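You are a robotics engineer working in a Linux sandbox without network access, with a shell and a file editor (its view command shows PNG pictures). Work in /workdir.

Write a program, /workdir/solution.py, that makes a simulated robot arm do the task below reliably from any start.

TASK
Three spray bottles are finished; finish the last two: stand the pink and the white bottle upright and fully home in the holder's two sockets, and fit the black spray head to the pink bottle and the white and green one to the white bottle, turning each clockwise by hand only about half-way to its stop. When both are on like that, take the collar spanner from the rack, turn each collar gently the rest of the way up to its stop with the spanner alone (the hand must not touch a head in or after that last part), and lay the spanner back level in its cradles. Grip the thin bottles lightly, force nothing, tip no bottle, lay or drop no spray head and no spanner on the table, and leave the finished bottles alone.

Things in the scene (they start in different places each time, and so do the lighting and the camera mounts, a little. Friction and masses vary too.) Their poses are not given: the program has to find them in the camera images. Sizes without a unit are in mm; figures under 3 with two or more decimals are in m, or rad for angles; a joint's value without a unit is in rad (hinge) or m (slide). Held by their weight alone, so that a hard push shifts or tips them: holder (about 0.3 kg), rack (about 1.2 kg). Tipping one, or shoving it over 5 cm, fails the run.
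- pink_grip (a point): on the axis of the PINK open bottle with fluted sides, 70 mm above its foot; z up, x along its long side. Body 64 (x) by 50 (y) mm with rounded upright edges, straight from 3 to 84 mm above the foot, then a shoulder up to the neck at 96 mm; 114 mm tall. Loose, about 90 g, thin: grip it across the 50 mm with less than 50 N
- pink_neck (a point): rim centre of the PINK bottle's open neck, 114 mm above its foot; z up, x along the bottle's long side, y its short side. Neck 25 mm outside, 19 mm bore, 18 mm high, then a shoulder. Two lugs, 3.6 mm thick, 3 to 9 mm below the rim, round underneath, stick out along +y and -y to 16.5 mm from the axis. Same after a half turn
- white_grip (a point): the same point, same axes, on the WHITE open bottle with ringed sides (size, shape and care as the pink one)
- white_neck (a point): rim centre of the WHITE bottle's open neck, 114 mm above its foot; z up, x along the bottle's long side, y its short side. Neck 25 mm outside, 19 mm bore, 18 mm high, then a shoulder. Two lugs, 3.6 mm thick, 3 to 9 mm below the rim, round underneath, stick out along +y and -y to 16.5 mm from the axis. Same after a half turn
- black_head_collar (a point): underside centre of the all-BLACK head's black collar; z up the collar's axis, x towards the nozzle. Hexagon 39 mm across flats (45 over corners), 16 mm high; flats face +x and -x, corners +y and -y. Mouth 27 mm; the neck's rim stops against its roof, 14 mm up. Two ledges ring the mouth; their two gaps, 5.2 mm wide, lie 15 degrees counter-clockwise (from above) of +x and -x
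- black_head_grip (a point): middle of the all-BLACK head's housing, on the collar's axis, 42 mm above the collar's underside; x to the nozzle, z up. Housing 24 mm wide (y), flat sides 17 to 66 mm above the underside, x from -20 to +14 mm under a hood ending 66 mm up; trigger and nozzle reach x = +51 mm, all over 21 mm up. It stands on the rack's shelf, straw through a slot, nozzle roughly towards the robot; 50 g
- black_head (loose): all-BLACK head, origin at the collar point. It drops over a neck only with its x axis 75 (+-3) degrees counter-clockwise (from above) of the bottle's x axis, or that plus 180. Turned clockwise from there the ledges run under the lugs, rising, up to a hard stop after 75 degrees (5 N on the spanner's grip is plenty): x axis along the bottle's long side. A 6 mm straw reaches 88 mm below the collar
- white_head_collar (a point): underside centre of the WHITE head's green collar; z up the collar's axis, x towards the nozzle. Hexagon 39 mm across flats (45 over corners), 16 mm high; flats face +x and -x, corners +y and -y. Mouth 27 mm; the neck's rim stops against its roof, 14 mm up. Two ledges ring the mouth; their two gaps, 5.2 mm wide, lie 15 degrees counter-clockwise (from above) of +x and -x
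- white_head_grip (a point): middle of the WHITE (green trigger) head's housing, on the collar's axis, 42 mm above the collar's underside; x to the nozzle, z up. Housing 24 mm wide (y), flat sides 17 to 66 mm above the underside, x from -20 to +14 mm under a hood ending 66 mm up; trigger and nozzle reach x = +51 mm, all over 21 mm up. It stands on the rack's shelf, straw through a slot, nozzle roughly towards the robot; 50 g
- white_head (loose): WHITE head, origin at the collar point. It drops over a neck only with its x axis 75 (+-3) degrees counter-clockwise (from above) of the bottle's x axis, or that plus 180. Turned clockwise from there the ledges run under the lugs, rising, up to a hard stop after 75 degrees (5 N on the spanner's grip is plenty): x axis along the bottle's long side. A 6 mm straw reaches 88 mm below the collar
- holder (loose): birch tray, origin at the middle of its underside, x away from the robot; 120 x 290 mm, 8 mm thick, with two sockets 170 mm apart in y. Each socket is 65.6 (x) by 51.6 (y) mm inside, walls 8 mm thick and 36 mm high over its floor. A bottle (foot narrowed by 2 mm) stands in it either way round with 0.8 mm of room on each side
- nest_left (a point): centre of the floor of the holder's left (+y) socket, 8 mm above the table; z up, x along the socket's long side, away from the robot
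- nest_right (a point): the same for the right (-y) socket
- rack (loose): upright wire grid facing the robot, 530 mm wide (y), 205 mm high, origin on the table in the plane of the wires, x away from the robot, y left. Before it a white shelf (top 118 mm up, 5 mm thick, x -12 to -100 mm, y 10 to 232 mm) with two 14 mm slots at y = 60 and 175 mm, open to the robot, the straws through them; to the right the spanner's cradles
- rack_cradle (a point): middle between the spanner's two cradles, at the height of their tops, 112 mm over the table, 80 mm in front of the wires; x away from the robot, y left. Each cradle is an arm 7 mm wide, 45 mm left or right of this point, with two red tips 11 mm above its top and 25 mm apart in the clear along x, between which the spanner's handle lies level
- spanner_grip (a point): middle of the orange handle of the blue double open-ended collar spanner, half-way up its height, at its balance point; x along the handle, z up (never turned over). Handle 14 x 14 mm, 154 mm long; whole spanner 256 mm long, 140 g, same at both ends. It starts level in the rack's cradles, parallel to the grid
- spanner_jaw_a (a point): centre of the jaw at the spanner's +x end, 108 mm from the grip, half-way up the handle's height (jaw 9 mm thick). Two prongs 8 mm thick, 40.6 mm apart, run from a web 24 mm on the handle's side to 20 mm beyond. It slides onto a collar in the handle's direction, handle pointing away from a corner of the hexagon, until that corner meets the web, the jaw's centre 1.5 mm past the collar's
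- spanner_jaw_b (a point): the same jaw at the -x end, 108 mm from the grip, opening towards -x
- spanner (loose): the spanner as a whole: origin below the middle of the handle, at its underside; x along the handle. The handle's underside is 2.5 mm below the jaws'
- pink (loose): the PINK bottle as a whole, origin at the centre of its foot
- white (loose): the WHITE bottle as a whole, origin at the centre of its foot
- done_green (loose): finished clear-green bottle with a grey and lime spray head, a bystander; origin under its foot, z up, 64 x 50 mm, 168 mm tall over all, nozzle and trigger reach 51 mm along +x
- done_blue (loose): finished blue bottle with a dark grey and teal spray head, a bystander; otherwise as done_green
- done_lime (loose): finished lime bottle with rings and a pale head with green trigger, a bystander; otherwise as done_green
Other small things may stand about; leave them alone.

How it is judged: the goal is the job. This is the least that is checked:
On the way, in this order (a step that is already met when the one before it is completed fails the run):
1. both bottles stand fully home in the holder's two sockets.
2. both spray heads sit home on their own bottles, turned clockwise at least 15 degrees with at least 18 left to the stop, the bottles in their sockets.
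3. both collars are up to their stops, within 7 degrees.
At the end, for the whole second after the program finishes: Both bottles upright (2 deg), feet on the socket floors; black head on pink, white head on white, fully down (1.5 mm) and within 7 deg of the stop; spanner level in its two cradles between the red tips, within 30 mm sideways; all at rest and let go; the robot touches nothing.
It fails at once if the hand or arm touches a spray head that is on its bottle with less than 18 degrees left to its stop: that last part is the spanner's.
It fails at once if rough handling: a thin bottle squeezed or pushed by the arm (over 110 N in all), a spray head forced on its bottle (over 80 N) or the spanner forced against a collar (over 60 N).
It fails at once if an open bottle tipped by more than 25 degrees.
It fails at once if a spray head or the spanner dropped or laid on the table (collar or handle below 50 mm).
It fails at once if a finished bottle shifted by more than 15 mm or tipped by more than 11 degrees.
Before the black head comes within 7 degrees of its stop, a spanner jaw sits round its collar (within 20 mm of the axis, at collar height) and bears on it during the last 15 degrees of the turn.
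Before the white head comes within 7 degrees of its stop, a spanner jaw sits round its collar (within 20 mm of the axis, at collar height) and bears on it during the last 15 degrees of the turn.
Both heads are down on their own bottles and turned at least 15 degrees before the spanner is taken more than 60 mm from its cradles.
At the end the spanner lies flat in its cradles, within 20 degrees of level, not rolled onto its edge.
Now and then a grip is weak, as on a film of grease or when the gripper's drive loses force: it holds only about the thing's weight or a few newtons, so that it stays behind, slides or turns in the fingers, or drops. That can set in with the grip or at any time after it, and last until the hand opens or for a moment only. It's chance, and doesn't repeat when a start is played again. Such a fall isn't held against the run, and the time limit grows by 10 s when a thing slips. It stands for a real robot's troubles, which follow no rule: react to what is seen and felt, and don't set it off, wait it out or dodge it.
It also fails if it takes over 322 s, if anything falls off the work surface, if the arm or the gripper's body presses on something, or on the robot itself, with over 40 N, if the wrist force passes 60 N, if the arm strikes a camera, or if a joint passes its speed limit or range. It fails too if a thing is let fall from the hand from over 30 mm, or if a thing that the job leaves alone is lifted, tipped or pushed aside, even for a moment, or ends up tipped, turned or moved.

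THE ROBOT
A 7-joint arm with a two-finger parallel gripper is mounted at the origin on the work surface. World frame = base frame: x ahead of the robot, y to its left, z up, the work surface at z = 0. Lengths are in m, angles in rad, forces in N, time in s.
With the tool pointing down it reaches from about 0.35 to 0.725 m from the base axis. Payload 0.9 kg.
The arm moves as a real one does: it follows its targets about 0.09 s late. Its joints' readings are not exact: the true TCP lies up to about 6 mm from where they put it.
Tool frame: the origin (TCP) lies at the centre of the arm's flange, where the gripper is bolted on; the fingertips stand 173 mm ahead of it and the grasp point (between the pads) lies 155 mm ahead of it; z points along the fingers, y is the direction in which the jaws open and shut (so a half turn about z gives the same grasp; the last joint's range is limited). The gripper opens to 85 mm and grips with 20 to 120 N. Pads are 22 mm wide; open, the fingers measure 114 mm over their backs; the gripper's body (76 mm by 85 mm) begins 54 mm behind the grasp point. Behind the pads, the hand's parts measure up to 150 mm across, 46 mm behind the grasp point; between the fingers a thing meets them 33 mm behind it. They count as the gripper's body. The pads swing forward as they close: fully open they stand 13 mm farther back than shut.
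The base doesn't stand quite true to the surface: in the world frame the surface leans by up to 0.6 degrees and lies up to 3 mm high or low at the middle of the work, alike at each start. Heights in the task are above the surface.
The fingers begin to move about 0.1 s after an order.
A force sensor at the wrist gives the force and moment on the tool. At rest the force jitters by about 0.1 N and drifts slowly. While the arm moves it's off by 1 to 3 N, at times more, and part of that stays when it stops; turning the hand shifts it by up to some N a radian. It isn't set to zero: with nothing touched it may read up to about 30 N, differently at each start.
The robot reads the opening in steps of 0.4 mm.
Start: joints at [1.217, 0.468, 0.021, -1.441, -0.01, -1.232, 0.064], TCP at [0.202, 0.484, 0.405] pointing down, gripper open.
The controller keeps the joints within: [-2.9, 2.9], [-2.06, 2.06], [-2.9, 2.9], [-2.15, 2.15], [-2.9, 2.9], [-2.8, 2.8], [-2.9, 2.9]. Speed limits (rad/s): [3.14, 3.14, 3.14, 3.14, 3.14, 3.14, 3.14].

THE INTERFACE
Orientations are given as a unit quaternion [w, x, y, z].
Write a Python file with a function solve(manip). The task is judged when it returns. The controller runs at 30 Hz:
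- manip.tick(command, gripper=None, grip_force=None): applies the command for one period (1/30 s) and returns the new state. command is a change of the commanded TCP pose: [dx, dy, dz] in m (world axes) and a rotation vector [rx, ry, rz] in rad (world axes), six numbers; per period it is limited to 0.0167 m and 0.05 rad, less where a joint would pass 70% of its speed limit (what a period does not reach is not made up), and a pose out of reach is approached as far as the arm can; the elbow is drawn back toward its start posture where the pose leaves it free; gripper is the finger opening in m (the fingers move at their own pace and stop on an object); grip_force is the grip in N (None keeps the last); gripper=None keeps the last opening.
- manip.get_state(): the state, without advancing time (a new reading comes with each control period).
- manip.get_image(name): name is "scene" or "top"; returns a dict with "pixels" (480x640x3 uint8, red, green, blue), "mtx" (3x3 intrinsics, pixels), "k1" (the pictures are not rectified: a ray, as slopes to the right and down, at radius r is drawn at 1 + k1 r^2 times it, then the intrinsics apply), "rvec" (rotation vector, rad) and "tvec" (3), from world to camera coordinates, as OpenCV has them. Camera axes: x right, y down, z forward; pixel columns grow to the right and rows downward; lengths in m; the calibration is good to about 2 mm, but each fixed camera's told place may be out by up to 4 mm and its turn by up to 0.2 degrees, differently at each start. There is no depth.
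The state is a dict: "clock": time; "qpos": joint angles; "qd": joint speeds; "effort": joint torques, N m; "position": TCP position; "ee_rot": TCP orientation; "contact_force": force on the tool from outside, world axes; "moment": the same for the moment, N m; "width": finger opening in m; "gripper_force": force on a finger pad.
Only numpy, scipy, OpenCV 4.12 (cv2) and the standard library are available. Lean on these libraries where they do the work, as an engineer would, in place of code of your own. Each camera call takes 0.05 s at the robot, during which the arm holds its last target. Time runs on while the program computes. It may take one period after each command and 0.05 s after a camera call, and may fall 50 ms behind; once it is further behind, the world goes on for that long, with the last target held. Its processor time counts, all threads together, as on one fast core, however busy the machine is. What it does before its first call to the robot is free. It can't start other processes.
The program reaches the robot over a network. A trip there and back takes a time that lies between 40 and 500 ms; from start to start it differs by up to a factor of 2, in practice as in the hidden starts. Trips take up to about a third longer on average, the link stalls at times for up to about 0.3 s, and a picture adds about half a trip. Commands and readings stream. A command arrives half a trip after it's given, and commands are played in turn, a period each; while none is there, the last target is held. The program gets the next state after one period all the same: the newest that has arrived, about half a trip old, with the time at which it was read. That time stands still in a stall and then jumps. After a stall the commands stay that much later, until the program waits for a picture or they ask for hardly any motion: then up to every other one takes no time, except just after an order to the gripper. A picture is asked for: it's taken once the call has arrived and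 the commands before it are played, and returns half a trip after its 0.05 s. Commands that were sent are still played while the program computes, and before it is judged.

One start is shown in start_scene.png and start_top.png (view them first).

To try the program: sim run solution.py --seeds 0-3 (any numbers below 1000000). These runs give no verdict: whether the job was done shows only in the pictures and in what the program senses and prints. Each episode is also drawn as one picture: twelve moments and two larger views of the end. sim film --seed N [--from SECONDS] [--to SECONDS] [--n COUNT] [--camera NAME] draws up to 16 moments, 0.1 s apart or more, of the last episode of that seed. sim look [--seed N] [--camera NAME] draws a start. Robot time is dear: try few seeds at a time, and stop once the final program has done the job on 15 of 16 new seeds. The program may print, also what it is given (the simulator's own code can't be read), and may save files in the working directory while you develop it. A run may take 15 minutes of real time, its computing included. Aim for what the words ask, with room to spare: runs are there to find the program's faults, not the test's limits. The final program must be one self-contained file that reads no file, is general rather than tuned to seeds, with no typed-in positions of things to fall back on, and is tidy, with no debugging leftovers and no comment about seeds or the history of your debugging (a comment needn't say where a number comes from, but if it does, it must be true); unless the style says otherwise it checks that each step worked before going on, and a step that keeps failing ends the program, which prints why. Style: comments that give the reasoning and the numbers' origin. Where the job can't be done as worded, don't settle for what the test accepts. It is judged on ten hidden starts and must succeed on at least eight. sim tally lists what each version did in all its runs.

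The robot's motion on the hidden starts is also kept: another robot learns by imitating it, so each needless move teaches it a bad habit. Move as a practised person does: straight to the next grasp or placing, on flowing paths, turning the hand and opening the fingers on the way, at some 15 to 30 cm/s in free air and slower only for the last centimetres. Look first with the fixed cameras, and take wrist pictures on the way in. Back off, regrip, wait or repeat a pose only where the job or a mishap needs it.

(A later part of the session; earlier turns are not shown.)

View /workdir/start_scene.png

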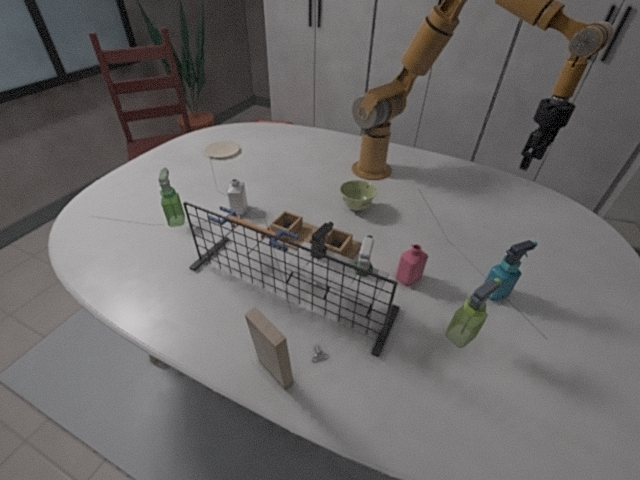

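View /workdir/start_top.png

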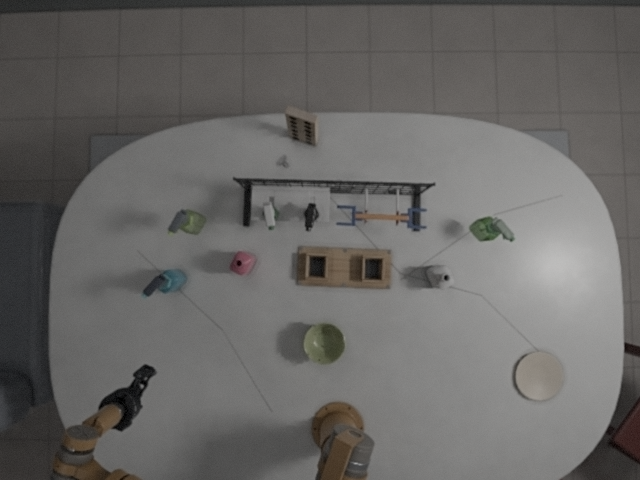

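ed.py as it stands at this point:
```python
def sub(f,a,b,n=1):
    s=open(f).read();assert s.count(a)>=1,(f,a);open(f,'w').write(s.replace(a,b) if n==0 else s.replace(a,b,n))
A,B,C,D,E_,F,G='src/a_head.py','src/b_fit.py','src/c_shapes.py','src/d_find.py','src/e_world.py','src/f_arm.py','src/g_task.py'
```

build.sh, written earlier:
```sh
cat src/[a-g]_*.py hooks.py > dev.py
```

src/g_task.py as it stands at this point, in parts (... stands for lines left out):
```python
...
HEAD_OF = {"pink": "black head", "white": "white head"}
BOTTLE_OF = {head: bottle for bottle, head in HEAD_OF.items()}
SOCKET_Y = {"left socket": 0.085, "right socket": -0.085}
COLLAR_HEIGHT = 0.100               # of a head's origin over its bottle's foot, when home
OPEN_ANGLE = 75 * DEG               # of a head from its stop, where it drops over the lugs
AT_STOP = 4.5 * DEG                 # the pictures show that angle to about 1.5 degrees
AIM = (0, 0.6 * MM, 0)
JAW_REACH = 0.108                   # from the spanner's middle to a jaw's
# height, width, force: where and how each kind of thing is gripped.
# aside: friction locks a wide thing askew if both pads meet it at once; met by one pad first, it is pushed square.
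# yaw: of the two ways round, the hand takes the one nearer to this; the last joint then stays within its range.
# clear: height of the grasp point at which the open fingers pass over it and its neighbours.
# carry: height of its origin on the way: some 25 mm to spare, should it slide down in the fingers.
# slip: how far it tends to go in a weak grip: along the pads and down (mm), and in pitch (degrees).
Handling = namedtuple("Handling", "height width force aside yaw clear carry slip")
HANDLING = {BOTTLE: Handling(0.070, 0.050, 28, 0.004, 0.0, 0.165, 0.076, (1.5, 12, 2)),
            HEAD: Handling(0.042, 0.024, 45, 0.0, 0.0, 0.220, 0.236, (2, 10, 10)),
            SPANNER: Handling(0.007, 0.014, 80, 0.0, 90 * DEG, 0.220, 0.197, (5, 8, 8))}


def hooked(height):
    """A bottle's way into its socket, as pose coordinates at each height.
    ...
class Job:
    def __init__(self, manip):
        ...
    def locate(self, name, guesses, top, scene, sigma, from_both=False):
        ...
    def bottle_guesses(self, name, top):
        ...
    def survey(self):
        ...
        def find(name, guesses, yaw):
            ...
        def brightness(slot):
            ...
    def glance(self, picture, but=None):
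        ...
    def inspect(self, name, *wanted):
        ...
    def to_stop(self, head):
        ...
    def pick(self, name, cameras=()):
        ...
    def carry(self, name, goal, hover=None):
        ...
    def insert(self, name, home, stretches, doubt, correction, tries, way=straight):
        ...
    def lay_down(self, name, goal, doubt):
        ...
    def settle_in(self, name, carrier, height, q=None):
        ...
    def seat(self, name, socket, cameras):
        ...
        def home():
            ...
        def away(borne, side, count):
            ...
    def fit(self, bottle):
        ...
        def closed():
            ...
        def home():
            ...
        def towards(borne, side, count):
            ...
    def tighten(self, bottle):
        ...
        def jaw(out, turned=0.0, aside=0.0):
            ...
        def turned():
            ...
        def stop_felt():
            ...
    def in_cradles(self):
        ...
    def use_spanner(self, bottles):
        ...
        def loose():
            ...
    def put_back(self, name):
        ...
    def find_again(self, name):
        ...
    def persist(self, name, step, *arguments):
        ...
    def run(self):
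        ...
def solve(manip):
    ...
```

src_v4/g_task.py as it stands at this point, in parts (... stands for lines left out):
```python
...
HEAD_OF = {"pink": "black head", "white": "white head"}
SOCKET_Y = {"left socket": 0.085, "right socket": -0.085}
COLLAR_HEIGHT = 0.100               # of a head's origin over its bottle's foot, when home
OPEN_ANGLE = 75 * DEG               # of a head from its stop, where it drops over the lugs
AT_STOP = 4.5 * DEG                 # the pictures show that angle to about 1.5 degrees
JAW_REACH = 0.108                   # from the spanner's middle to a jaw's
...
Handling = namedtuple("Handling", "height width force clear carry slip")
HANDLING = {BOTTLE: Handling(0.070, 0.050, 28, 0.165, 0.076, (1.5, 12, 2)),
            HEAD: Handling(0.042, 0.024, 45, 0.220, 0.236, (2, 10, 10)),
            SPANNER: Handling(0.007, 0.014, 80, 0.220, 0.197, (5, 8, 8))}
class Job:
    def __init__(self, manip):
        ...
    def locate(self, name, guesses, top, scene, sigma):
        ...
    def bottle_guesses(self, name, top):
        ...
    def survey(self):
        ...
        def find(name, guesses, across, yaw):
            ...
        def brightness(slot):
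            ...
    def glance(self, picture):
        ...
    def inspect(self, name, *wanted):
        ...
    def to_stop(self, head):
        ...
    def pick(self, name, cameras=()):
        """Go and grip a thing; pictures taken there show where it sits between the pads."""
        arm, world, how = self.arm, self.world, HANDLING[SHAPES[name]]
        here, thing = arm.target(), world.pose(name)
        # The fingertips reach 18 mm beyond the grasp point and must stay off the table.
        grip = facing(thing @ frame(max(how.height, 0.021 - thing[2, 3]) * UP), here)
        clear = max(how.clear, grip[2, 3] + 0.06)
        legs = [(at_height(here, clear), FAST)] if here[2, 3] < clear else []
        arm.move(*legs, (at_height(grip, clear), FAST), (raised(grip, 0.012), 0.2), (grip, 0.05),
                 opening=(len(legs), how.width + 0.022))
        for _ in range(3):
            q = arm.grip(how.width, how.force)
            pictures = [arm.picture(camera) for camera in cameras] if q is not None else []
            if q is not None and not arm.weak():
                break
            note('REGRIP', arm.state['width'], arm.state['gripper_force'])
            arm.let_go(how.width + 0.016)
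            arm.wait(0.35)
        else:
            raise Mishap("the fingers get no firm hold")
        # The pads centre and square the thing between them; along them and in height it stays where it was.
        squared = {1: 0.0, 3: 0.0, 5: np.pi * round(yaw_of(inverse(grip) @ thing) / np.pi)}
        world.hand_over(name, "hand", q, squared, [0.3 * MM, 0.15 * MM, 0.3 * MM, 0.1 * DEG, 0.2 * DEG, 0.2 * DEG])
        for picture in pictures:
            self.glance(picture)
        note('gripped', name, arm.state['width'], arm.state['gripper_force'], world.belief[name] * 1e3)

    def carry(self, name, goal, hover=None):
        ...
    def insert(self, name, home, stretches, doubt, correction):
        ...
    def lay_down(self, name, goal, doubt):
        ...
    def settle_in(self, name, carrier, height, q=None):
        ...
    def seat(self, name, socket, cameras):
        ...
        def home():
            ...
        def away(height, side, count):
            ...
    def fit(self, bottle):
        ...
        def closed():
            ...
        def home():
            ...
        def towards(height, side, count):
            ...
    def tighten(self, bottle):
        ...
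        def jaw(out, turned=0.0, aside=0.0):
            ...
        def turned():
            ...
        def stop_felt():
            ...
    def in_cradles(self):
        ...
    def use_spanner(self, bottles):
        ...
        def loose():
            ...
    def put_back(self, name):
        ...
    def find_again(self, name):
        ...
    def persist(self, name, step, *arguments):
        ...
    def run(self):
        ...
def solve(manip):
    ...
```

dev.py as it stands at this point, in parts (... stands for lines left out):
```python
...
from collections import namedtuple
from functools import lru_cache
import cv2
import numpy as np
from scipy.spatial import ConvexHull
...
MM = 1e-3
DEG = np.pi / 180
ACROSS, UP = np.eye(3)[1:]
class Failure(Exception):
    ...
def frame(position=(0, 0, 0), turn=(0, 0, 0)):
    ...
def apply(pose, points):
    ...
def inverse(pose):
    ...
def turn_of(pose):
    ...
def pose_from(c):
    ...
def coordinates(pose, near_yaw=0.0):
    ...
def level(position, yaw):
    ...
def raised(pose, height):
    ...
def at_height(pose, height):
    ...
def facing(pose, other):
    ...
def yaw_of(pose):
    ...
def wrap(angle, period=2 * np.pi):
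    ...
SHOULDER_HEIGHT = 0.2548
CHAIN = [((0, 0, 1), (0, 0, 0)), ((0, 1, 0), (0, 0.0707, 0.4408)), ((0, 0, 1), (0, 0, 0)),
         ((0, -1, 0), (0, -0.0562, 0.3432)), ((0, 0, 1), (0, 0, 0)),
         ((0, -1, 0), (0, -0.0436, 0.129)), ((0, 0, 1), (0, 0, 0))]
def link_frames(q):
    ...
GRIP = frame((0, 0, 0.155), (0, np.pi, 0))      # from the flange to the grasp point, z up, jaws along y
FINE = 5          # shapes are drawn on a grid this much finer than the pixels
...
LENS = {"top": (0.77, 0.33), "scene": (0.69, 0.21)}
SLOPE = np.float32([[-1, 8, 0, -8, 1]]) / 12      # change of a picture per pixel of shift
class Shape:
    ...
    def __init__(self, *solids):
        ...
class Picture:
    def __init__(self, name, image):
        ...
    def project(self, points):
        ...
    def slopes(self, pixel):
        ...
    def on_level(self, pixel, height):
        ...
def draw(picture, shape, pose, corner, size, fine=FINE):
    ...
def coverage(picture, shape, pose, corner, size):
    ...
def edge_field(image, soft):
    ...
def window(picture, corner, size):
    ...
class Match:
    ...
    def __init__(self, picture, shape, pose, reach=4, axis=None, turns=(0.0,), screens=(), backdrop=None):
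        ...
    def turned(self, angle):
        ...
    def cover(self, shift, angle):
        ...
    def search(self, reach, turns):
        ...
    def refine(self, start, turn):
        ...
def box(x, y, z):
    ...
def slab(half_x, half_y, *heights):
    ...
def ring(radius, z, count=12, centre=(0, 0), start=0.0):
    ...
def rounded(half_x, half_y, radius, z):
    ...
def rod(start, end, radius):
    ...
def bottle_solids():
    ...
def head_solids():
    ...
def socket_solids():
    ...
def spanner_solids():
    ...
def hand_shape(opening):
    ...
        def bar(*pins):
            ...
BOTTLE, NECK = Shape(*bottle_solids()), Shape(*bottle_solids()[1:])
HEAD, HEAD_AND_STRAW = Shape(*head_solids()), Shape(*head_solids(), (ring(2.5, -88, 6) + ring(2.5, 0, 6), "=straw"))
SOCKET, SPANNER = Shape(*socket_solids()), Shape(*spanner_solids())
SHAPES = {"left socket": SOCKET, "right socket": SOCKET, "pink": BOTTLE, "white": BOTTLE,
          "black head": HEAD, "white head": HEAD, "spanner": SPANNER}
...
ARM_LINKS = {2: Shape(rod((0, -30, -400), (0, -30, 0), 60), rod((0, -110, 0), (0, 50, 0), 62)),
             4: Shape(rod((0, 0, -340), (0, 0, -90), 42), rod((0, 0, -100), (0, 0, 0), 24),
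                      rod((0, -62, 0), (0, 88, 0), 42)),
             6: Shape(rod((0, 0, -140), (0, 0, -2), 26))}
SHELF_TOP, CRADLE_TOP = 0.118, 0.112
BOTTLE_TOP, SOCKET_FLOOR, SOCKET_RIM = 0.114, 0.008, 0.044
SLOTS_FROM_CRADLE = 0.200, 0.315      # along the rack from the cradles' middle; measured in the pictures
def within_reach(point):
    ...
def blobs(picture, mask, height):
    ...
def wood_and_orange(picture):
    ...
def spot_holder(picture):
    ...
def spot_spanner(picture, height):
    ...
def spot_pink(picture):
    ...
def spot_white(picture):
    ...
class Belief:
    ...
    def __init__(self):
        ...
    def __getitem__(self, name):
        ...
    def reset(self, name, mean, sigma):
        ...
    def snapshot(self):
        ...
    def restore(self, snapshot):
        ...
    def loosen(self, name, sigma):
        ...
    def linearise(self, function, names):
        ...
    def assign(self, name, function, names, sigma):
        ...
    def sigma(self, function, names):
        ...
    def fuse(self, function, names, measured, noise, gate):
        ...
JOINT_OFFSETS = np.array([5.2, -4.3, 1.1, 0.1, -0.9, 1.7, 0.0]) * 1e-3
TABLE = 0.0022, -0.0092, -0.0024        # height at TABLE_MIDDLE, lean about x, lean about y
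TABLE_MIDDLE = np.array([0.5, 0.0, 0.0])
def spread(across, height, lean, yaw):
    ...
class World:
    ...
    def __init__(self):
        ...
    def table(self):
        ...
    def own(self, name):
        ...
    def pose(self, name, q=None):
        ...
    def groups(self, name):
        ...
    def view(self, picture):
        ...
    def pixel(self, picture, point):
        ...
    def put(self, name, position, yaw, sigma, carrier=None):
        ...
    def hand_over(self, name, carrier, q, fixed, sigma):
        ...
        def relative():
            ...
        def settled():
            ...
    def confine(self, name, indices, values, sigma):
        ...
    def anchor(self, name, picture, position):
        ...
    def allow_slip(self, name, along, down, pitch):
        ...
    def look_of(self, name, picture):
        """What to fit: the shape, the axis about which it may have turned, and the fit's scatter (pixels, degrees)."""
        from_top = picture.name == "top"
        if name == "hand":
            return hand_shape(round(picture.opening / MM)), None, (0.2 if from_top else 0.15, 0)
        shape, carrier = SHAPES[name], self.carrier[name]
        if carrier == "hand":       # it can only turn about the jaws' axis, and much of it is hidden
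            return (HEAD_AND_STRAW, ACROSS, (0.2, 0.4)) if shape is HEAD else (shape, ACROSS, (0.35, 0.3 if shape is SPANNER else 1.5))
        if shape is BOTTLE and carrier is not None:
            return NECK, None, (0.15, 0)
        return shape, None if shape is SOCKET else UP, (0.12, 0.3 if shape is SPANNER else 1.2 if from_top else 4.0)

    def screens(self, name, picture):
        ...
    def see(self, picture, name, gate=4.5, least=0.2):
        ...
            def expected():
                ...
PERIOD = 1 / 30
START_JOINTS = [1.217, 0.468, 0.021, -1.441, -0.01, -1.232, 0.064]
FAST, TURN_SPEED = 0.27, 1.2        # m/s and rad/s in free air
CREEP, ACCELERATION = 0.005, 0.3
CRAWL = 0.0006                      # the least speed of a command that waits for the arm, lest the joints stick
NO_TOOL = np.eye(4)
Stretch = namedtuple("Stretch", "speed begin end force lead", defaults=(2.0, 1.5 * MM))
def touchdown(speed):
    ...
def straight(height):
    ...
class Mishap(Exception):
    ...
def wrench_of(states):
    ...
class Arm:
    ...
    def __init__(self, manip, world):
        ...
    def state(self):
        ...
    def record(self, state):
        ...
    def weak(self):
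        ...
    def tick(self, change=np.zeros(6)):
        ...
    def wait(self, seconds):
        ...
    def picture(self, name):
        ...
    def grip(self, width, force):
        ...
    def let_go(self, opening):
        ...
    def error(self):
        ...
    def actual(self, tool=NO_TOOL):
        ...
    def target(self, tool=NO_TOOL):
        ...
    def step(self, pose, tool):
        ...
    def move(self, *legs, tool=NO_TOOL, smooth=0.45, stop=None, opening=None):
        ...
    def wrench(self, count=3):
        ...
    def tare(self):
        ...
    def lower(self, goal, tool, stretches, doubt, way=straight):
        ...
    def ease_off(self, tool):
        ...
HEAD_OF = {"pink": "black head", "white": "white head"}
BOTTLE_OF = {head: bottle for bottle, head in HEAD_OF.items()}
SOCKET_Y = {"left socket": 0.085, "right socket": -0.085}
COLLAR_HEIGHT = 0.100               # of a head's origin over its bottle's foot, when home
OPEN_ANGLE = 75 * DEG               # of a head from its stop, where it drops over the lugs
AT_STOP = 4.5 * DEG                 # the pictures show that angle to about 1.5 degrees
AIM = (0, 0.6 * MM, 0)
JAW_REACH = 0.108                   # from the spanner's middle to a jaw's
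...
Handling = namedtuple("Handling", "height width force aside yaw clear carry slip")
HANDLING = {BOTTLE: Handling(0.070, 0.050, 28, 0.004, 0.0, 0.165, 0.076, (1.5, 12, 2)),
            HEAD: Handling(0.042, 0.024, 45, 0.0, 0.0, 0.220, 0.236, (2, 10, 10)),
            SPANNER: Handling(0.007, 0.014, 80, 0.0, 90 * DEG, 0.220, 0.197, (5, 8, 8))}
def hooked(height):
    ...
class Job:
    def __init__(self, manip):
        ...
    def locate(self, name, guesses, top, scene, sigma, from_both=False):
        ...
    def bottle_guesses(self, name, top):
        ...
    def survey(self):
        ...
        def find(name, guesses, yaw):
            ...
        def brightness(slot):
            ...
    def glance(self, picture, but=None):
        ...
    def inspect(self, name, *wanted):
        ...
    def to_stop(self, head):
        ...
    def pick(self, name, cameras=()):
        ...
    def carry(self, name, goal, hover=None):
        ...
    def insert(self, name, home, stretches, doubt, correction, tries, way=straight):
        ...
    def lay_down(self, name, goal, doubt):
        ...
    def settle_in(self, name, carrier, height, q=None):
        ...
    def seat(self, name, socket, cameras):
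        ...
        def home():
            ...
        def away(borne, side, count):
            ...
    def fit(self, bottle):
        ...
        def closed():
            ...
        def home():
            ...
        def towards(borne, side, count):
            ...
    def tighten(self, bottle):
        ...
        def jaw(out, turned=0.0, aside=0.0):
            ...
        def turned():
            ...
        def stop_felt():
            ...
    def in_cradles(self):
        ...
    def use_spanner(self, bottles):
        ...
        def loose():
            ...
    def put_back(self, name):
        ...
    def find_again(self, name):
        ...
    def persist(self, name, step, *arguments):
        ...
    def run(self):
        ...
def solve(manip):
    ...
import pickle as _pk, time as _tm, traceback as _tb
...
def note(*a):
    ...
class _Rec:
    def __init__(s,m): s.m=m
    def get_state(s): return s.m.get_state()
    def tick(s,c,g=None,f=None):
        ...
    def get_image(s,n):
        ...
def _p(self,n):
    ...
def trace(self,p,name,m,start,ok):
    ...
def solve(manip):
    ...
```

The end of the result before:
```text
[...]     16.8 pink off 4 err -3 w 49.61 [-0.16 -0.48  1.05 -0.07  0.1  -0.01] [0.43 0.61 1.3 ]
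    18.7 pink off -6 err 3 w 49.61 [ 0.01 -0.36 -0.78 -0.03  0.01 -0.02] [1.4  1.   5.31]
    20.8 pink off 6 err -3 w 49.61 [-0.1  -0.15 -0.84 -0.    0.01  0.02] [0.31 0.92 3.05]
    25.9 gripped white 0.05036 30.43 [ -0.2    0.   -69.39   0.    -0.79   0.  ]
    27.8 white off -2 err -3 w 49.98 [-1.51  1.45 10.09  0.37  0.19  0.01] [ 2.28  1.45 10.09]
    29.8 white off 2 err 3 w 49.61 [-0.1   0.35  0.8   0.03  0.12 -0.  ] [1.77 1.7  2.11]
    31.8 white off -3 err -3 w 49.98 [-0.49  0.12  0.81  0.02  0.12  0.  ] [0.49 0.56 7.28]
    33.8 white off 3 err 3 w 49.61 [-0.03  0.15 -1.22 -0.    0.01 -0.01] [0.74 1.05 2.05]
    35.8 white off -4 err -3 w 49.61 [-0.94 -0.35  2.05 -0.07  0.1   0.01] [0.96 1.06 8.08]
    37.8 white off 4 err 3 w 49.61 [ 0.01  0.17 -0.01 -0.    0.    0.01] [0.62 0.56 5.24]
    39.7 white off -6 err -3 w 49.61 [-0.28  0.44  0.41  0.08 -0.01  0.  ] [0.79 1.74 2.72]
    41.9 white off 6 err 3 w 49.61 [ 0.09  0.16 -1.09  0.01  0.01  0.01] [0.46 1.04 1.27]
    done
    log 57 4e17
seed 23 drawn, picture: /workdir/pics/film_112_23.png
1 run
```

```bash
cd /workdir && export OMP_NUM_THREADS=1 && python3 - <<'E'
from ed import *
sub(G,"0.050, 28, 0.004, 0.0,","0.050, 28, 0.006, 0.0,")
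sub(G,'''                 opening=(len(legs), how.width + 0.022))
        for _ in range(3):
            q = arm.grip(how.width, how.force)
            pictures = [arm.picture(camera) for camera in cameras] if q is not None else []
            if q is not None and not arm.weak():
                break
            note('REGRIP', arm.state['width'], arm.state['gripper_force'])
            arm.let_go(how.width + 0.016)
            arm.wait(0.35)
''','''                 opening=(len(legs), how.width + 0.022 + how.aside))
        for count in range(4):
            q = arm.grip(how.width, how.force)
            # Gripped square, a thing reads at least 0.4 mm under its width; each degree askew adds as much.
            askew = count < 2 and arm.state["width"] > how.width + 0.2 * MM
            pictures = [] if q is None or askew else [arm.picture(camera) for camera in cameras]
            if q is not None and not askew and not arm.weak():
                break
            note('REGRIP', arm.state['width'], arm.state['gripper_force'])
            arm.let_go(how.width + 0.02)
            arm.move((grip @ frame(-askew * (1 - count) * how.aside * ACROSS), 0.05), smooth=0.3)
''')
sub(E_,'''        return shape, None if shape is SOCKET else UP, (0.12, 0.3 if shape is SPANNER else 1.2 if from_top else 4.0)''',
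'''        if shape is SOCKET:
            return shape, None, (0.12, 0)
        return shape, UP, (0.12, {SPANNER: (0.3, 0.3), BOTTLE: (2.5, 2.0), HEAD: (4.0, 1.2)}[shape][from_top])''')
E
python3 - <<'E'
import re
s=open('/workdir/src/g_task.py').read()
a=s.index("            arm.move((grip @ frame(-askew");b=s.index("\n",a)
s=s[:a]+"            grip = grip @ frame((-1) ** (count + 1) * how.aside * ACROSS)\n            arm.move((grip, 0.05), smooth=0.3)"+s[b:]
open('/workdir/src/g_task.py','w').write(s)
E
sh build.sh; cat dev.py only_bottles.py > exp.py; for s in 23 12 5 22; do sim run exp.py --seeds $s 2>&1 | grep -v "drawn\|1 run\|printed\| in "; done
```

```text
seed 23: ran (28.37 s, 1.52 s of it while the program computed)
  peaks (forces smoothed over 0.04 s; joint_speed as a share of its limit): {'wrist_N': 24.26, 'joint_speed': 0.26}
    5.6 gripped pink 0.04961 31.25 [  1.17   0.   -68.36   0.    -3.13   0.  ]
    13.7 lowered pink [-0.37  1.42  0.01  1.38 -0.66 -1.25] [-0.39  0.26  5.79 -0.21  0.09 -0.03]  False
    18.5 gripped white 0.04961 32.73 [  0.44   0.   -69.52   0.    -0.13   0.  ]
    26.2 lowered white [-0.18 -0.37  0.09 -0.11 -0.42 -0.59] [-1.13  0.55  2.91  0.1   0.18  0.03]  False
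    done
    log 58 4e17
seed 12: ran (30.52 s, 1.48 s of it while the program computed)
  peaks (forces smoothed over 0.04 s; joint_speed as a share of its limit): {'wrist_N': 23.08, 'joint_speed': 0.36}
    6.5 gripped white 0.04961 31.19 [  0.12   0.   -68.57   0.    -2.05   0.  ]
    15.2 lowered white [-0.26  0.76  0.4   0.84 -0.91 -0.68] [ 0.48 -1.24  3.53 -0.33 -0.11  0.04]  False
    19.8 gripped pink 0.04961 31.13 [ -0.39   0.   -70.04   0.    -0.1    0.  ]
    28.1 lowered pink [ 0.31  0.01  0.34 -0.18 -1.46 -0.24] [ 0.61  0.54  3.99  0.07 -0.07  0.02]  False
    done
    log 59 ccad
seed 5: ran (26.71 s, 1.49 s of it while the program computed)
  peaks (forces smoothed over 0.04 s; joint_speed as a share of its limit): {'wrist_N': 20.04, 'joint_speed': 0.22}
    5.7 gripped white 0.04961 31.97 [  0.06   0.   -68.81   0.    -1.58   0.  ]
    13.4 lowered white [-0.54  1.19  0.13  1.35 -0.49 -1.34] [ 0.25 -0.72  3.72 -0.21 -0.04  0.02]  False
    17.6 gripped pink 0.04961 32.2 [ -0.25   0.   -69.12   0.    -1.09   0.  ]
    24.6 lowered pink [-0.69 -0.3   0.12 -0.05  0.58 -1.41] [-0.88  0.63  3.44  0.21  0.15  0.07]  False
    done
    log 60 e379
seed 22: ran (27.57 s, 1.32 s of it while the program computed)
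  peaks (forces smoothed over 0.04 s; joint_speed as a share of its limit): {'wrist_N': 19.29, 'joint_speed': 0.22}
    5.8 gripped white 0.04961 30.93 [  0.86   0.   -67.87   0.    -3.33   0.  ]
    13.2 lowered white [-0.05  0.43  0.21  0.08 -0.65  0.41] [-1.74  0.52  5.34 -0.02  0.3  -0.04]  False
    17.5 gripped pink 0.04961 33.18 [ -0.24   0.   -69.95   0.     0.26   0.  ]
    25.3 lowered pink [ 0.34  0.65 -0.02 -0.   -1.37  0.51] [-0.2   0.62  4.95  0.07  0.08  0.05]  False
    done
    log 61 acb9
```

```bash
cd /workdir && cat src/b_fit.py src/c_shapes.py src/d_find.py; cat inject.py; sim tally | tail -20
```

```text
# ---------------------------------------------------------------- fitting a shape to a picture

FINE = 5          # shapes are drawn on a grid this much finer than the pixels
# Each camera's blur (pixels) and the share of it that its sharpening takes back, fitted to pictures.
LENS = {"top": (0.77, 0.33), "scene": (0.69, 0.21)}
SLOPE = np.float32([[-1, 8, 0, -8, 1]]) / 12      # change of a picture per pixel of shift


class Shape:
    """Convex solids given as (points in mm, paint).

    Faces of one paint that look the same way share a colour; a paint that starts with "=" has one
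    colour all round. The colours themselves are never assumed, as the lighting changes."""

    def __init__(self, *solids):
        points, self.faces, planes, keys = [], [], [], []
        for corners, paint in solids:
            corners = np.asarray(corners, float)
            hull = ConvexHull(corners)
            _, first, group = np.unique(hull.equations.round(4), axis=0, return_index=True, return_inverse=True)
            for k, plane in enumerate(hull.equations[first]):
                self.faces.append(np.unique(hull.simplices[group.ravel() == k]) + len(points))
                planes.append(plane * [1, 1, 1, MM])
                keys.append(paint if paint[0] == "=" else paint + str(np.rint(1.3 * plane[:3]).astype(int)))
            points.extend(corners * MM)
        self.points, self.planes = np.array(points), np.array(planes)
        self.paints, self.labels = np.unique(keys, return_inverse=True)
        self.centre = (self.points.min(0) + self.points.max(0)) / 2


class Picture:
    def __init__(self, name, image):
        self.name, self.mtx, self.k1 = name, image["mtx"], image["k1"]
        # Lenses blur light, not grey values, so work in linear light, scaled to make the table 180.
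        light = ((np.arange(256, dtype=np.float32) / 255) ** 2.2)[image["pixels"]]
        self.pixels = light * (180 / np.percentile(light[150:330:4, 170:470:4], 65, axis=(0, 1))).astype(np.float32)
        self.told = frame(np.ravel(image["tvec"]), np.ravel(image["rvec"]))     # world to camera

    def project(self, points):
        """Pixels of points in camera coordinates."""
        slopes = points[..., :2] / points[..., 2:]
        slopes = slopes * (1 + self.k1 * (slopes ** 2).sum(-1, keepdims=True))
        return slopes * np.diag(self.mtx)[:2] + self.mtx[:2, 2]

    def slopes(self, pixel):
        drawn = (np.asarray(pixel) - self.mtx[:2, 2]) / np.diag(self.mtx)[:2]
        return drawn / (1 + self.k1 * (drawn ** 2).sum(-1, keepdims=True))

    def on_level(self, pixel, height):
        """World point at the given height that is drawn at this pixel."""
        camera = np.linalg.inv(self.told)
        ray = camera[:3, :3] @ [*self.slopes(pixel), 1]
        return camera[:3, 3] + ray * (height - camera[2, 3]) / ray[2]


def draw(picture, shape, pose, corner, size, fine=FINE):
    """Z-buffer a shape (pose: shape to camera) into a window. Returns labels (0: nothing) and 1/depth."""
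    width, height = size * fine
    labels, nearness = np.zeros((height, width), np.uint8), np.zeros((height, width), np.float32)
    spots = (picture.project(apply(pose, shape.points)) - corner + 0.5) * fine - 0.5
    low, high = picture.slopes([corner - 0.5, corner + size - 0.5])
    right = np.linspace(low[0], high[0], width, dtype=np.float32)
    down = np.linspace(low[1], high[1], height, dtype=np.float32)[:, None]
    normals = shape.planes[:, :3] @ pose[:3, :3].T
    offsets = normals @ pose[:3, 3] - shape.planes[:, 3]
    for k in np.flatnonzero(offsets < -1e-3):           # the faces turned towards the camera
        outline = cv2.convexHull(np.rint(spots[shape.faces[k]] * 16).astype(np.int32))
        x, y, w, h = cv2.boundingRect(outline >> 4)
        x0, y0, x1, y1 = max(x, 0), max(y, 0), min(x + w + 1, width), min(y + h + 1, height)
        if x0 >= x1 or y0 >= y1:
            continue
        inside = np.zeros((y1 - y0, x1 - x0), np.uint8)
        cv2.fillConvexPoly(inside, outline - np.int32([16 * x0, 16 * y0]), 1, shift=4)
        a, b, c = (normals[k] / offsets[k]).tolist()
        near = np.minimum(a * right[x0:x1] + (b * down[y0:y1] + c), 1 / float(
            (shape.points[shape.faces[k]] @ pose[2, :3]).min() + pose[2, 3]))
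        front = inside.view(bool) & (near > nearness[y0:y1, x0:x1])
        np.copyto(nearness[y0:y1, x0:x1], near, where=front)
        labels[y0:y1, x0:x1][front] = shape.labels[k] + 1
    return labels, nearness


def coverage(picture, shape, pose, corner, size):
    """Share of each pixel that each label covers, blurred as the lens blurs."""
    labels, count = draw(picture, shape, pose, corner, size)[0], len(shape.paints) + 1
    rows, columns = np.arange(size[1] * FINE) // FINE, np.arange(size[0] * FINE) // FINE
    bins = ((rows[:, None] * size[0] + columns) * count + labels).ravel()
    shares = np.bincount(bins, minlength=size.prod() * count).reshape(size[1], size[0], count)
    blur, sharpening = LENS[picture.name]
    shares = cv2.GaussianBlur(shares.astype(np.float32) / FINE ** 2, (7, 7), blur)
    return shares + sharpening * (shares - cv2.GaussianBlur(shares, (7, 7), 1.2))


def edge_field(image, soft):
    """Edge strength (saturating above `soft`) and doubled direction: blind to which side is the darker."""
    gx, gy = (cv2.Sobel(image, cv2.CV_32F, *d, scale=1 / 8) for d in ((1, 0), (0, 1)))
    xx, yy, xy = (gx * gx).sum(2), (gy * gy).sum(2), (gx * gy).sum(2)
    strength = np.sqrt(xx + yy) + 1e-6
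    return np.dstack([xx - yy, 2 * xy]) / (strength * (strength + soft))[..., None]


def window(picture, corner, size):
    rows = np.clip(corner[1] + np.arange(size[1]), 0, picture.pixels.shape[0] - 1)
    columns = np.clip(corner[0] + np.arange(size[0]), 0, picture.pixels.shape[1] - 1)
    return picture.pixels[np.ix_(rows, columns)]


class Match:
    """Where a shape really is in a picture, starting from the pose (shape to camera) where it is expected.

    The shape may shift by `reach` pixels and, if an axis is given, turn about it, starting from the best
    of `turns`. Results: `pixel` of the shape's centre, `turn`, their covariance `cov`, and `quality`, the
    share of the picture's local contrast that the shape explains. `screens` are (shape, pose) pairs that
    may stand in the way; `backdrop` is a picture from the same camera that shows what is behind it."""

    def __init__(self, picture, shape, pose, reach=4, axis=None, turns=(0.0,), screens=(), backdrop=None):
        self.picture, self.shape, self.pose, self.axis, self.backdrop = picture, shape, pose, axis, backdrop
        spots = np.vstack([picture.project(apply(self.turned(t), shape.points)) for t in turns])
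        self.corner = np.floor(spots.min(0)).astype(int) - 4
        self.size = np.ceil(spots.max(0)).astype(int) + 5 - self.corner
        depth = apply(pose, shape.centre)[2]
        hidden = np.zeros(self.size[::-1], np.uint8)
        for screen, screen_pose in screens:
            hidden |= draw(picture, screen, screen_pose, self.corner, self.size, 1)[1] > 1 / (depth + 0.02)
        self.clear = cv2.dilate(hidden, np.ones((3, 3), np.uint8)) == 0
        step, turn = self.search(reach, turns)
        fits = [self.refine(step, turn)]
        if np.abs(step).max() > 1 and len(turns) == 1:      # clutter can outscore a faint thing in the search
            fits.append(self.refine(np.zeros(2, int), turn))
        self.quality, shift, self.turn, self.cov, self.seen, self.synth = max(fits, key=lambda fit: fit[0])
        self.pixel = picture.project(apply(pose, shape.centre)) + shift

    def turned(self, angle):
        if self.axis is None:
            return self.pose
        return self.pose @ frame(self.shape.centre, np.multiply(self.axis, angle)) @ frame(-self.shape.centre)

    def cover(self, shift, angle):
        return coverage(self.picture, self.shape, self.turned(angle), self.corner - shift, self.size)

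    def search(self, reach, turns):
        """Whole-pixel shift and coarse turn at which the shape's edges agree best with the picture's."""
        area = self.corner - reach, self.size + 2 * reach
        field = edge_field(window(self.picture, *area), 12.0)
        if self.backdrop is not None:       # edges that were there before do not count
            old = edge_field(window(self.backdrop, *area), 12.0)
            field -= old * np.clip((field * old).sum(2) / ((old * old).sum(2) + 0.05), 0, 1)[..., None]
        best = -np.inf, None, None
        for angle in turns:
            shares = self.cover(0, angle)
            shares[..., 0] *= 2         # the outline counts for more than the creases
            template = edge_field(shares, 0.5) * self.clear[..., None]
            score = cv2.matchTemplate(field, template, cv2.TM_CCORR) / (np.linalg.norm(template) + 1e-6)
            _, top, _, spot = cv2.minMaxLoc(score)
            if top > best[0]:
                best = top, np.array(spot) - reach, angle
        return best[1:]

    def refine(self, start, turn):
        """Gauss-Newton on shift and turn, with face colours and a smooth background solved alongside."""
        image, shift = window(self.picture, self.corner + start, self.size), np.zeros(2)
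        shares = self.cover(shift, turn)
        disc = cv2.getStructuringElement(cv2.MORPH_ELLIPSE, (5, 5))
        use = (cv2.dilate((shares.max(2) < 0.85).astype(np.uint8), disc) > 0) & self.clear
        unknowns = 2 if self.axis is None else 3
        if use.sum() < 40:
            return 0.0, shift, turn, np.eye(unknowns), image, image * 0
        spots = np.argwhere(use)
        knots = np.unique(np.argwhere(use & (shares[..., 0] >= 0.5)) // 6, axis=0) * 6 + 2.5
        smooth = np.exp(-((spots[:, None] - knots) ** 2).sum(2) / 32.0)
        smooth /= smooth.sum(1, keepdims=True) + 1e-9
        if self.backdrop is not None:
            behind = cv2.GaussianBlur(window(self.backdrop, self.corner + start, self.size), (3, 3), 0.5)
            smooth = np.hstack([smooth, (behind - cv2.GaussianBlur(behind, (0, 0), 4.0))[use] / 100])
        seen, weight = image[use] - image[use].mean(0), np.ones(len(spots))
        by_turn = []
        if self.axis is not None:
            nudge = 1.5 * MM / np.linalg.norm(self.shape.points - self.shape.centre, axis=1).mean()
            by_turn = [(self.cover(shift, turn + nudge) - self.cover(shift, turn - nudge))[use] / (2 * nudge)]
        for _ in range(8):
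            basis = np.hstack([shares[use][:, 1:], shares[use][:, :1] * smooth])
            for _ in range(2):      # pixels that the model does not explain lose their weight
                solver = np.linalg.solve((basis.T * weight) @ basis + 0.02 * np.eye(basis.shape[1]), basis.T * weight)
                colours = solver @ seen
                residual = seen - basis @ colours
                misfit = (residual ** 2).sum(1)
                weight = 1 / (1 + misfit / (6 * np.median(misfit) + 300))
            faces, ground = colours[:shares.shape[2] - 1], smooth @ colours[shares.shape[2] - 1:]
            slopes = [cv2.filter2D(shares, -1, stencil)[use] for stencil in (SLOPE, SLOPE.T)] + by_turn
            changes = [s[:, 1:] @ faces + s[:, :1] * ground for s in slopes]
            jacobian = np.array([c - basis @ (solver @ c) for c in changes]).reshape(unknowns, -1)
            weighted = jacobian * np.repeat(weight, 3)
            cov = np.linalg.inv(weighted @ jacobian.T + 1e-3 * np.eye(unknowns))
            step = cov @ (weighted @ residual.ravel())
            step /= max(1.0, np.abs(step[:2]).max(), np.abs(step[2:]).sum() / (6 * DEG))
            shift += step[:2]
            turn += step[2:].sum()
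            if np.abs(step[:2]).max() < 0.04 and np.abs(step[2:]).sum() < 0.3 * DEG:
                break
            shares = self.cover(shift, turn)
        contrast = (image - cv2.GaussianBlur(image, (0, 0), 3.0))[use]
        quality = 1 - np.sqrt(misfit).mean() / np.linalg.norm(contrast, axis=1).mean()
        synth = np.zeros_like(image); synth[use] = image[use] - residual
        return quality, start + shift, turn, cov * (weight @ misfit) / weight.sum(), image, synth


# ---------------------------------------------------------------- shapes (mm)
# Sizes come from the task sheet; the odd ones were fitted to camera pictures. The bottles' ribs make them look
# some 1.5 mm slimmer all round than they are.

def box(x, y, z):
    return [(a, b, c) for a in x for b in y for c in z]


def slab(half_x, half_y, *heights):
    return box((-half_x, half_x), (-half_y, half_y), heights)


def ring(radius, z, count=12, centre=(0, 0), start=0.0):
    return [(centre[0] + radius * np.cos(a), centre[1] + radius * np.sin(a), z)
            for a in start + np.arange(count) * 2 * np.pi / count]


def rounded(half_x, half_y, radius, z):
    return [(sx * (half_x - radius + radius * np.cos(a)), sy * (half_y - radius + radius * np.sin(a)), z)
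            for sx in (-1, 1) for sy in (-1, 1) for a in np.arange(4) * 30 * DEG]


def rod(start, end, radius):
    across = np.linalg.svd(np.subtract([end], start))[2][1:]
    return [p + np.array(c[:2]) @ across for p in (start, end) for c in ring(radius, 0, 8)], "=arm"


def bottle_solids():
    shoulder = rounded(31, 23.3, 10.7, 84.5)
    return [(rounded(28, 20.5, 8.7, 0.3) + rounded(31, 23.3, 10.7, 3) + shoulder, "body"),
            (shoulder + ring(13, 94.2), "shoulder"), (ring(12.5, 94) + ring(12.5, 114), "neck"),
            (ring(8.6, 110) + ring(8.6, 114.9), "=bore"), (slab(1.8, 16.5, 105, 111), "neck")]


def head_solids():
    hood = (box((-24.7,), (-11.1, 11.1), (51.5, 59.6)) + box((39.6,), (-11.1, 11.1), (52.9, 63))
            + box((-16.8, 39.5), (-8.6, 8.6), (66,)))
    nozzle = [(x, y, 57.6 + z) for x in (36, 51) for y, z, _ in ring(7.2, 0, 8, start=22.5 * DEG)]
    trigger = box((18, 27.1), (-6, 6), (50,)) + box((37.5, 41.5), (-6, 6), (22.9,))
    return [(ring(22.5, 0, 6, start=30 * DEG) + ring(22.5, 16, 6, start=30 * DEG), "collar"),
            (box((-20, 14), (-12, 12), (16, 60)), "housing"), (hood, "hood"),
            (nozzle, "=nozzle"), (trigger, "=trigger")]


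def socket_solids():
    solids = [(slab(32.8, 25.8, -1, 0.5), "=floor")]
    for s in (-1, 1):
        solids.append((box((s * 32.8, s * 40.8), (-33.8, 33.8), (0, 36)), f"wall{s}"))
        solids.append((box((-40.8, 40.8), (s * 25.8, s * 33.8), (0, 36)), f"wall{s}"))
    return solids


def spanner_solids():
    solids = [(slab(77, 7, 0, 14), "handle")]
    for s in (-1, 1):
        solids.append((box((s * 75.4, s * 84), (-28.3, 28.3), (2.5, 11.5)), "jaw"))
        solids.append((box((s * 60, s * 80), (-12, 12), (2.5, 11.5)), "jaw"))
        solids += [(box((s * 84, s * 128), (t * 20.3, t * 28.3), (2.5, 11.5)), "jaw") for t in (-1, 1)]
    return solids


@lru_cache(None)
def hand_shape(opening):
    """The gripper at an opening in mm, seen from the grasp point. Each finger is a parallelogram linkage.

    The numbers are in the flange's frame, pins as (y, z)."""
    inner, outer, length = np.array([13.7, 71.6]), np.array([28.9, 66.5]), 55.8
    pad = opening / 2
    link = np.array([pad - 6.1, np.sqrt(length ** 2 - (pad - 6.1) ** 2)])
    swing = np.arctan2(link[1], link[0]) - 49.4 * DEG
    knuckle = outer + frame(turn=swing * UP)[:2, :2] @ (31.5, -4.0)
    root = inner[1] + link[1]
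    solids = [(ring(37, -0.8, 16) + ring(37, 42.5, 16), "base"),
              (ring(37, 42.5, 16) + rounded(19.3, 30.9, 15, 53.8), "=body"),
              (slab(11.6, 34.2, 48) + slab(11, 37.7, 74.6), "=body"),
              (slab(14.9, 33, 60) + slab(13.3, 20.5, 96.1), "=body")]
    for s in (-1, 1):
        def bar(*pins):
            return [(x, s * y, z) for pin, half_x, radius in pins
                    for x in (-half_x, half_x) for y, z, _ in ring(radius, 0, 6, pin)], "=finger"
        solids += [bar((outer, 4.1, 5.2), (knuckle, 5.3, 5.0)),
                   bar((knuckle + (1.8, -2.1), 12.2, 5.5), (outer + link + (3.2, -0.2), 12.0, 5.5)),
                   bar((inner, 19.5, 6.0), (inner + link, 12.1, 5.3)),
                   bar((inner + link + (0, 3.5), 6.7, 5.6), (outer + link + (0, -0.6), 6.7, 5.6)),
                   (box((-9.8, 9.8), (s * pad, s * (pad + 6.8)), (root + 10, root + 44.5)), "pad"),
                   (box((-7.1, 7.1), (s * (pad + 5), s * (pad + 13.1)), (root, root + 25.2))
                    + box((-7.1, 7.1), (s * (pad + 5),), (root + 46.2,)), "=finger")]
    return Shape(*[(apply(inverse(GRIP), np.array(points) * MM) / MM, paint) for points, paint in solids])


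BOTTLE, NECK = Shape(*bottle_solids()), Shape(*bottle_solids()[1:])
HEAD, HEAD_AND_STRAW = Shape(*head_solids()), Shape(*head_solids(), (ring(2.5, -88, 6) + ring(2.5, 0, 6), "=straw"))
SOCKET, SPANNER = Shape(*socket_solids()), Shape(*spanner_solids())
SHAPES = {"left socket": SOCKET, "right socket": SOCKET, "pink": BOTTLE, "white": BOTTLE,
          "black head": HEAD, "white head": HEAD, "spanner": SPANNER}
# Upper arm, forearm and last link by their place in the chain, drawn generously: they only serve to hide things.
ARM_LINKS = {2: Shape(rod((0, -30, -400), (0, -30, 0), 60), rod((0, -110, 0), (0, 50, 0), 62)),
             4: Shape(rod((0, 0, -340), (0, 0, -90), 42), rod((0, 0, -100), (0, 0, 0), 24),
                      rod((0, -62, 0), (0, 88, 0), 42)),
             6: Shape(rod((0, 0, -140), (0, 0, -2), 26))}


# ---------------------------------------------------------------- finding things in the top picture

SHELF_TOP, CRADLE_TOP = 0.118, 0.112
BOTTLE_TOP, SOCKET_FLOOR, SOCKET_RIM = 0.114, 0.008, 0.044
SLOTS_FROM_CRADLE = 0.200, 0.315      # along the rack from the cradles' middle; measured in the pictures


def within_reach(point):
    return point[0] > 0.2 and 0.3 < np.hypot(*point[:2]) < 0.78


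def blobs(picture, mask, height):
    """(middle, length, width, yaw of the length) of each patch within reach, were it at this height."""
    count, labels = cv2.connectedComponents(mask.astype(np.uint8))
    rows, columns = np.nonzero(labels)
    found = []
    for k in np.flatnonzero(np.bincount(labels[rows, columns], minlength=count) >= 8):
        mine = labels[rows, columns] == k
        pixels = np.c_[columns[mine], rows[mine]]
        a, b, c, _ = (picture.on_level(p, height) for p in cv2.boxPoints(cv2.minAreaRect(pixels.astype(np.float32))))
        short, long = sorted((a - b, c - b), key=np.linalg.norm)
        middle = (a + c) / 2
        if within_reach(middle):
            found.append((middle, np.linalg.norm(long), np.linalg.norm(short), np.arctan2(long[1], long[0])))
    return found


def wood_and_orange(picture):
    red, green, blue = cv2.GaussianBlur(picture.pixels, (3, 3), 0).transpose(2, 0, 1)
    return (red > 1.6 * blue) & (red > 1.2 * green) & (green > blue) & (red > 15)


def spot_holder(picture):
    """(position, yaw) of each patch that may be the holder."""
    return [([*middle[:2], 0.0], wrap(yaw - np.pi / 2, np.pi))
            for middle, length, width, yaw in blobs(picture, wood_and_orange(picture), SOCKET_FLOOR)
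            if abs(length - 0.29) < 0.03 and abs(width - 0.12) < 0.025]


def spot_spanner(picture, height):
    """The same for the spanner, by its orange handle, if it lies at this height."""
    return [([*middle[:2], height], yaw % np.pi)
            for middle, length, width, yaw in blobs(picture, wood_and_orange(picture), height + 0.014)
            if abs(length - 0.15) < 0.03 and width < 0.035]


def spot_pink(picture):
    """The same for the pink bottle, by its colour; its yaw is left to the fit."""
    red, green, blue = cv2.GaussianBlur(picture.pixels, (3, 3), 0).transpose(2, 0, 1)
    return [([*middle[:2], 0.0], 0.0)
            for middle, _, width, _ in blobs(picture, (red > 1.5 * green) & (blue > green) & (red > 15), BOTTLE_TOP / 2)
            if 0.04 < width < 0.09]


def spot_white(picture):
    """The same for the white bottle, likeliest first. It is as light as the table, but its bore is a dark disc."""
    image = cv2.GaussianBlur(picture.pixels, (5, 5), 0)
    grey = np.where(image.min(2) > 0.6 * image.max(2), image.mean(2), 0)
    circle = np.rint(ring(5.0, 0, 16))[:, :2].astype(int)        # the bore's radius is 3.4 pixels
    around = np.sort([np.roll(grey, step, (0, 1)) for step in circle], axis=0)[1]
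    contrast = (around + 5) / (image.max(2) + 5)
    peaks = np.argwhere((contrast > 1.5) & (contrast == cv2.dilate(contrast, np.ones((9, 9)))))
    necks = [picture.on_level(peak[::-1], BOTTLE_TOP) for peak in sorted(peaks, key=lambda p: -contrast[tuple(p)])]
    return [([*neck[:2], 0.0], 0.0) for neck in necks if within_reach(neck)]



import hashlib
PLAN={'acb9':[('spanner',6.0)],'4e17':[('spanner',1.7)],'bbda':[('pink',0.25),('white',2.6),('spanner',4.0)],'1ba1':[('spanner',17.5)]}
_pick=Job.pick;_S={'plan':None,'at':None}
def _pk2(self,name,*a):
    _pick(self,name,*a)
    if _S['plan'] is None:_S['plan']=list(PLAN.get(hashlib.md5(np.array(_L['pics'][0][1]['tvec']).tobytes()).hexdigest()[:4],[]))
    for p in _S['plan']:
        if p[0]==name:_S['at']=self.arm.state['clock']+p[1];_S['plan'].remove(p);break
Job.pick=_pk2
_tk=_Rec.tick
def _tk2(s,c,g=None,f=None):
    t=s.m.get_state()['clock']
    if _S['at'] and t>_S['at']:
        if 'n' not in _S: _S['n']=0;note('INJECT')
        _S['n']+=1;g=g+.014
        if _S['n']>12:_S['at']=None;del _S['n']
    return _tk(s,c,g,f)
_Rec.tick=_tk2
versions 1-11: 43 runs
version 12, exp.py: 4 runs, on seeds 5,9-11; peak wrist force 24 N, highest fall 20 mm, largest shift of a thing to be left alone 3 mm
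version 13, dev.py: 4 runs, on seeds 9-12; peak wrist force 63 N, highest fall 0 mm, largest shift of a thing to be left alone 3 mm
version 14, dev.py: 4 runs, on seeds 9,12-14; peak wrist force 60 N, highest fall 1 mm, largest shift of a thing to be left alone 3 mm
version 15, probe4.py: 32 runs, on seeds 19-50; peak wrist force 0 N, highest fall 0 mm, largest shift of a thing to be left alone 3 mm
version 16, dev.py: 4 runs, on seeds 12-15; peak wrist force 60 N, highest fall 0 mm, largest shift of a thing to be left alone 3 mm
version 17, dev.py: 4 runs, on seeds 12,16-18; peak wrist force 25 N, highest fall 0 mm, largest shift of a thing to be left alone 3 mm
version 18, exp.py: 4 runs, on seeds 19-22; peak wrist force 61 N, highest fall 62 mm, largest shift of a thing to be left alone 3 mm
version 19, exp.py: 4 runs, on seeds 22-25; peak wrist force 34 N, highest fall 157 mm, largest shift of a thing to be left alone 3 mm
version 20, dev.py: 4 runs, on seeds 12,23-24,26; peak wrist force 22 N, highest fall 0 mm, largest shift of a thing to be left alone 3 mm
version 21, exp.py: 4 runs, on seeds 12,23-24,26; peak wrist force 27 N, highest fall 0 mm, largest shift of a thing to be left alone 3 mm
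version 22, exp.py: 1 runs, on seeds 23; peak wrist force 21 N, highest fall 0 mm, largest shift of a thing to be left alone 3 mm
version 23, exp.py: 4 runs, on seeds 5,12,22-23; peak wrist force 24 N, highest fall 0 mm, largest shift of a thing to be left alone 3 mm
The program as it stands hasn't run.
```

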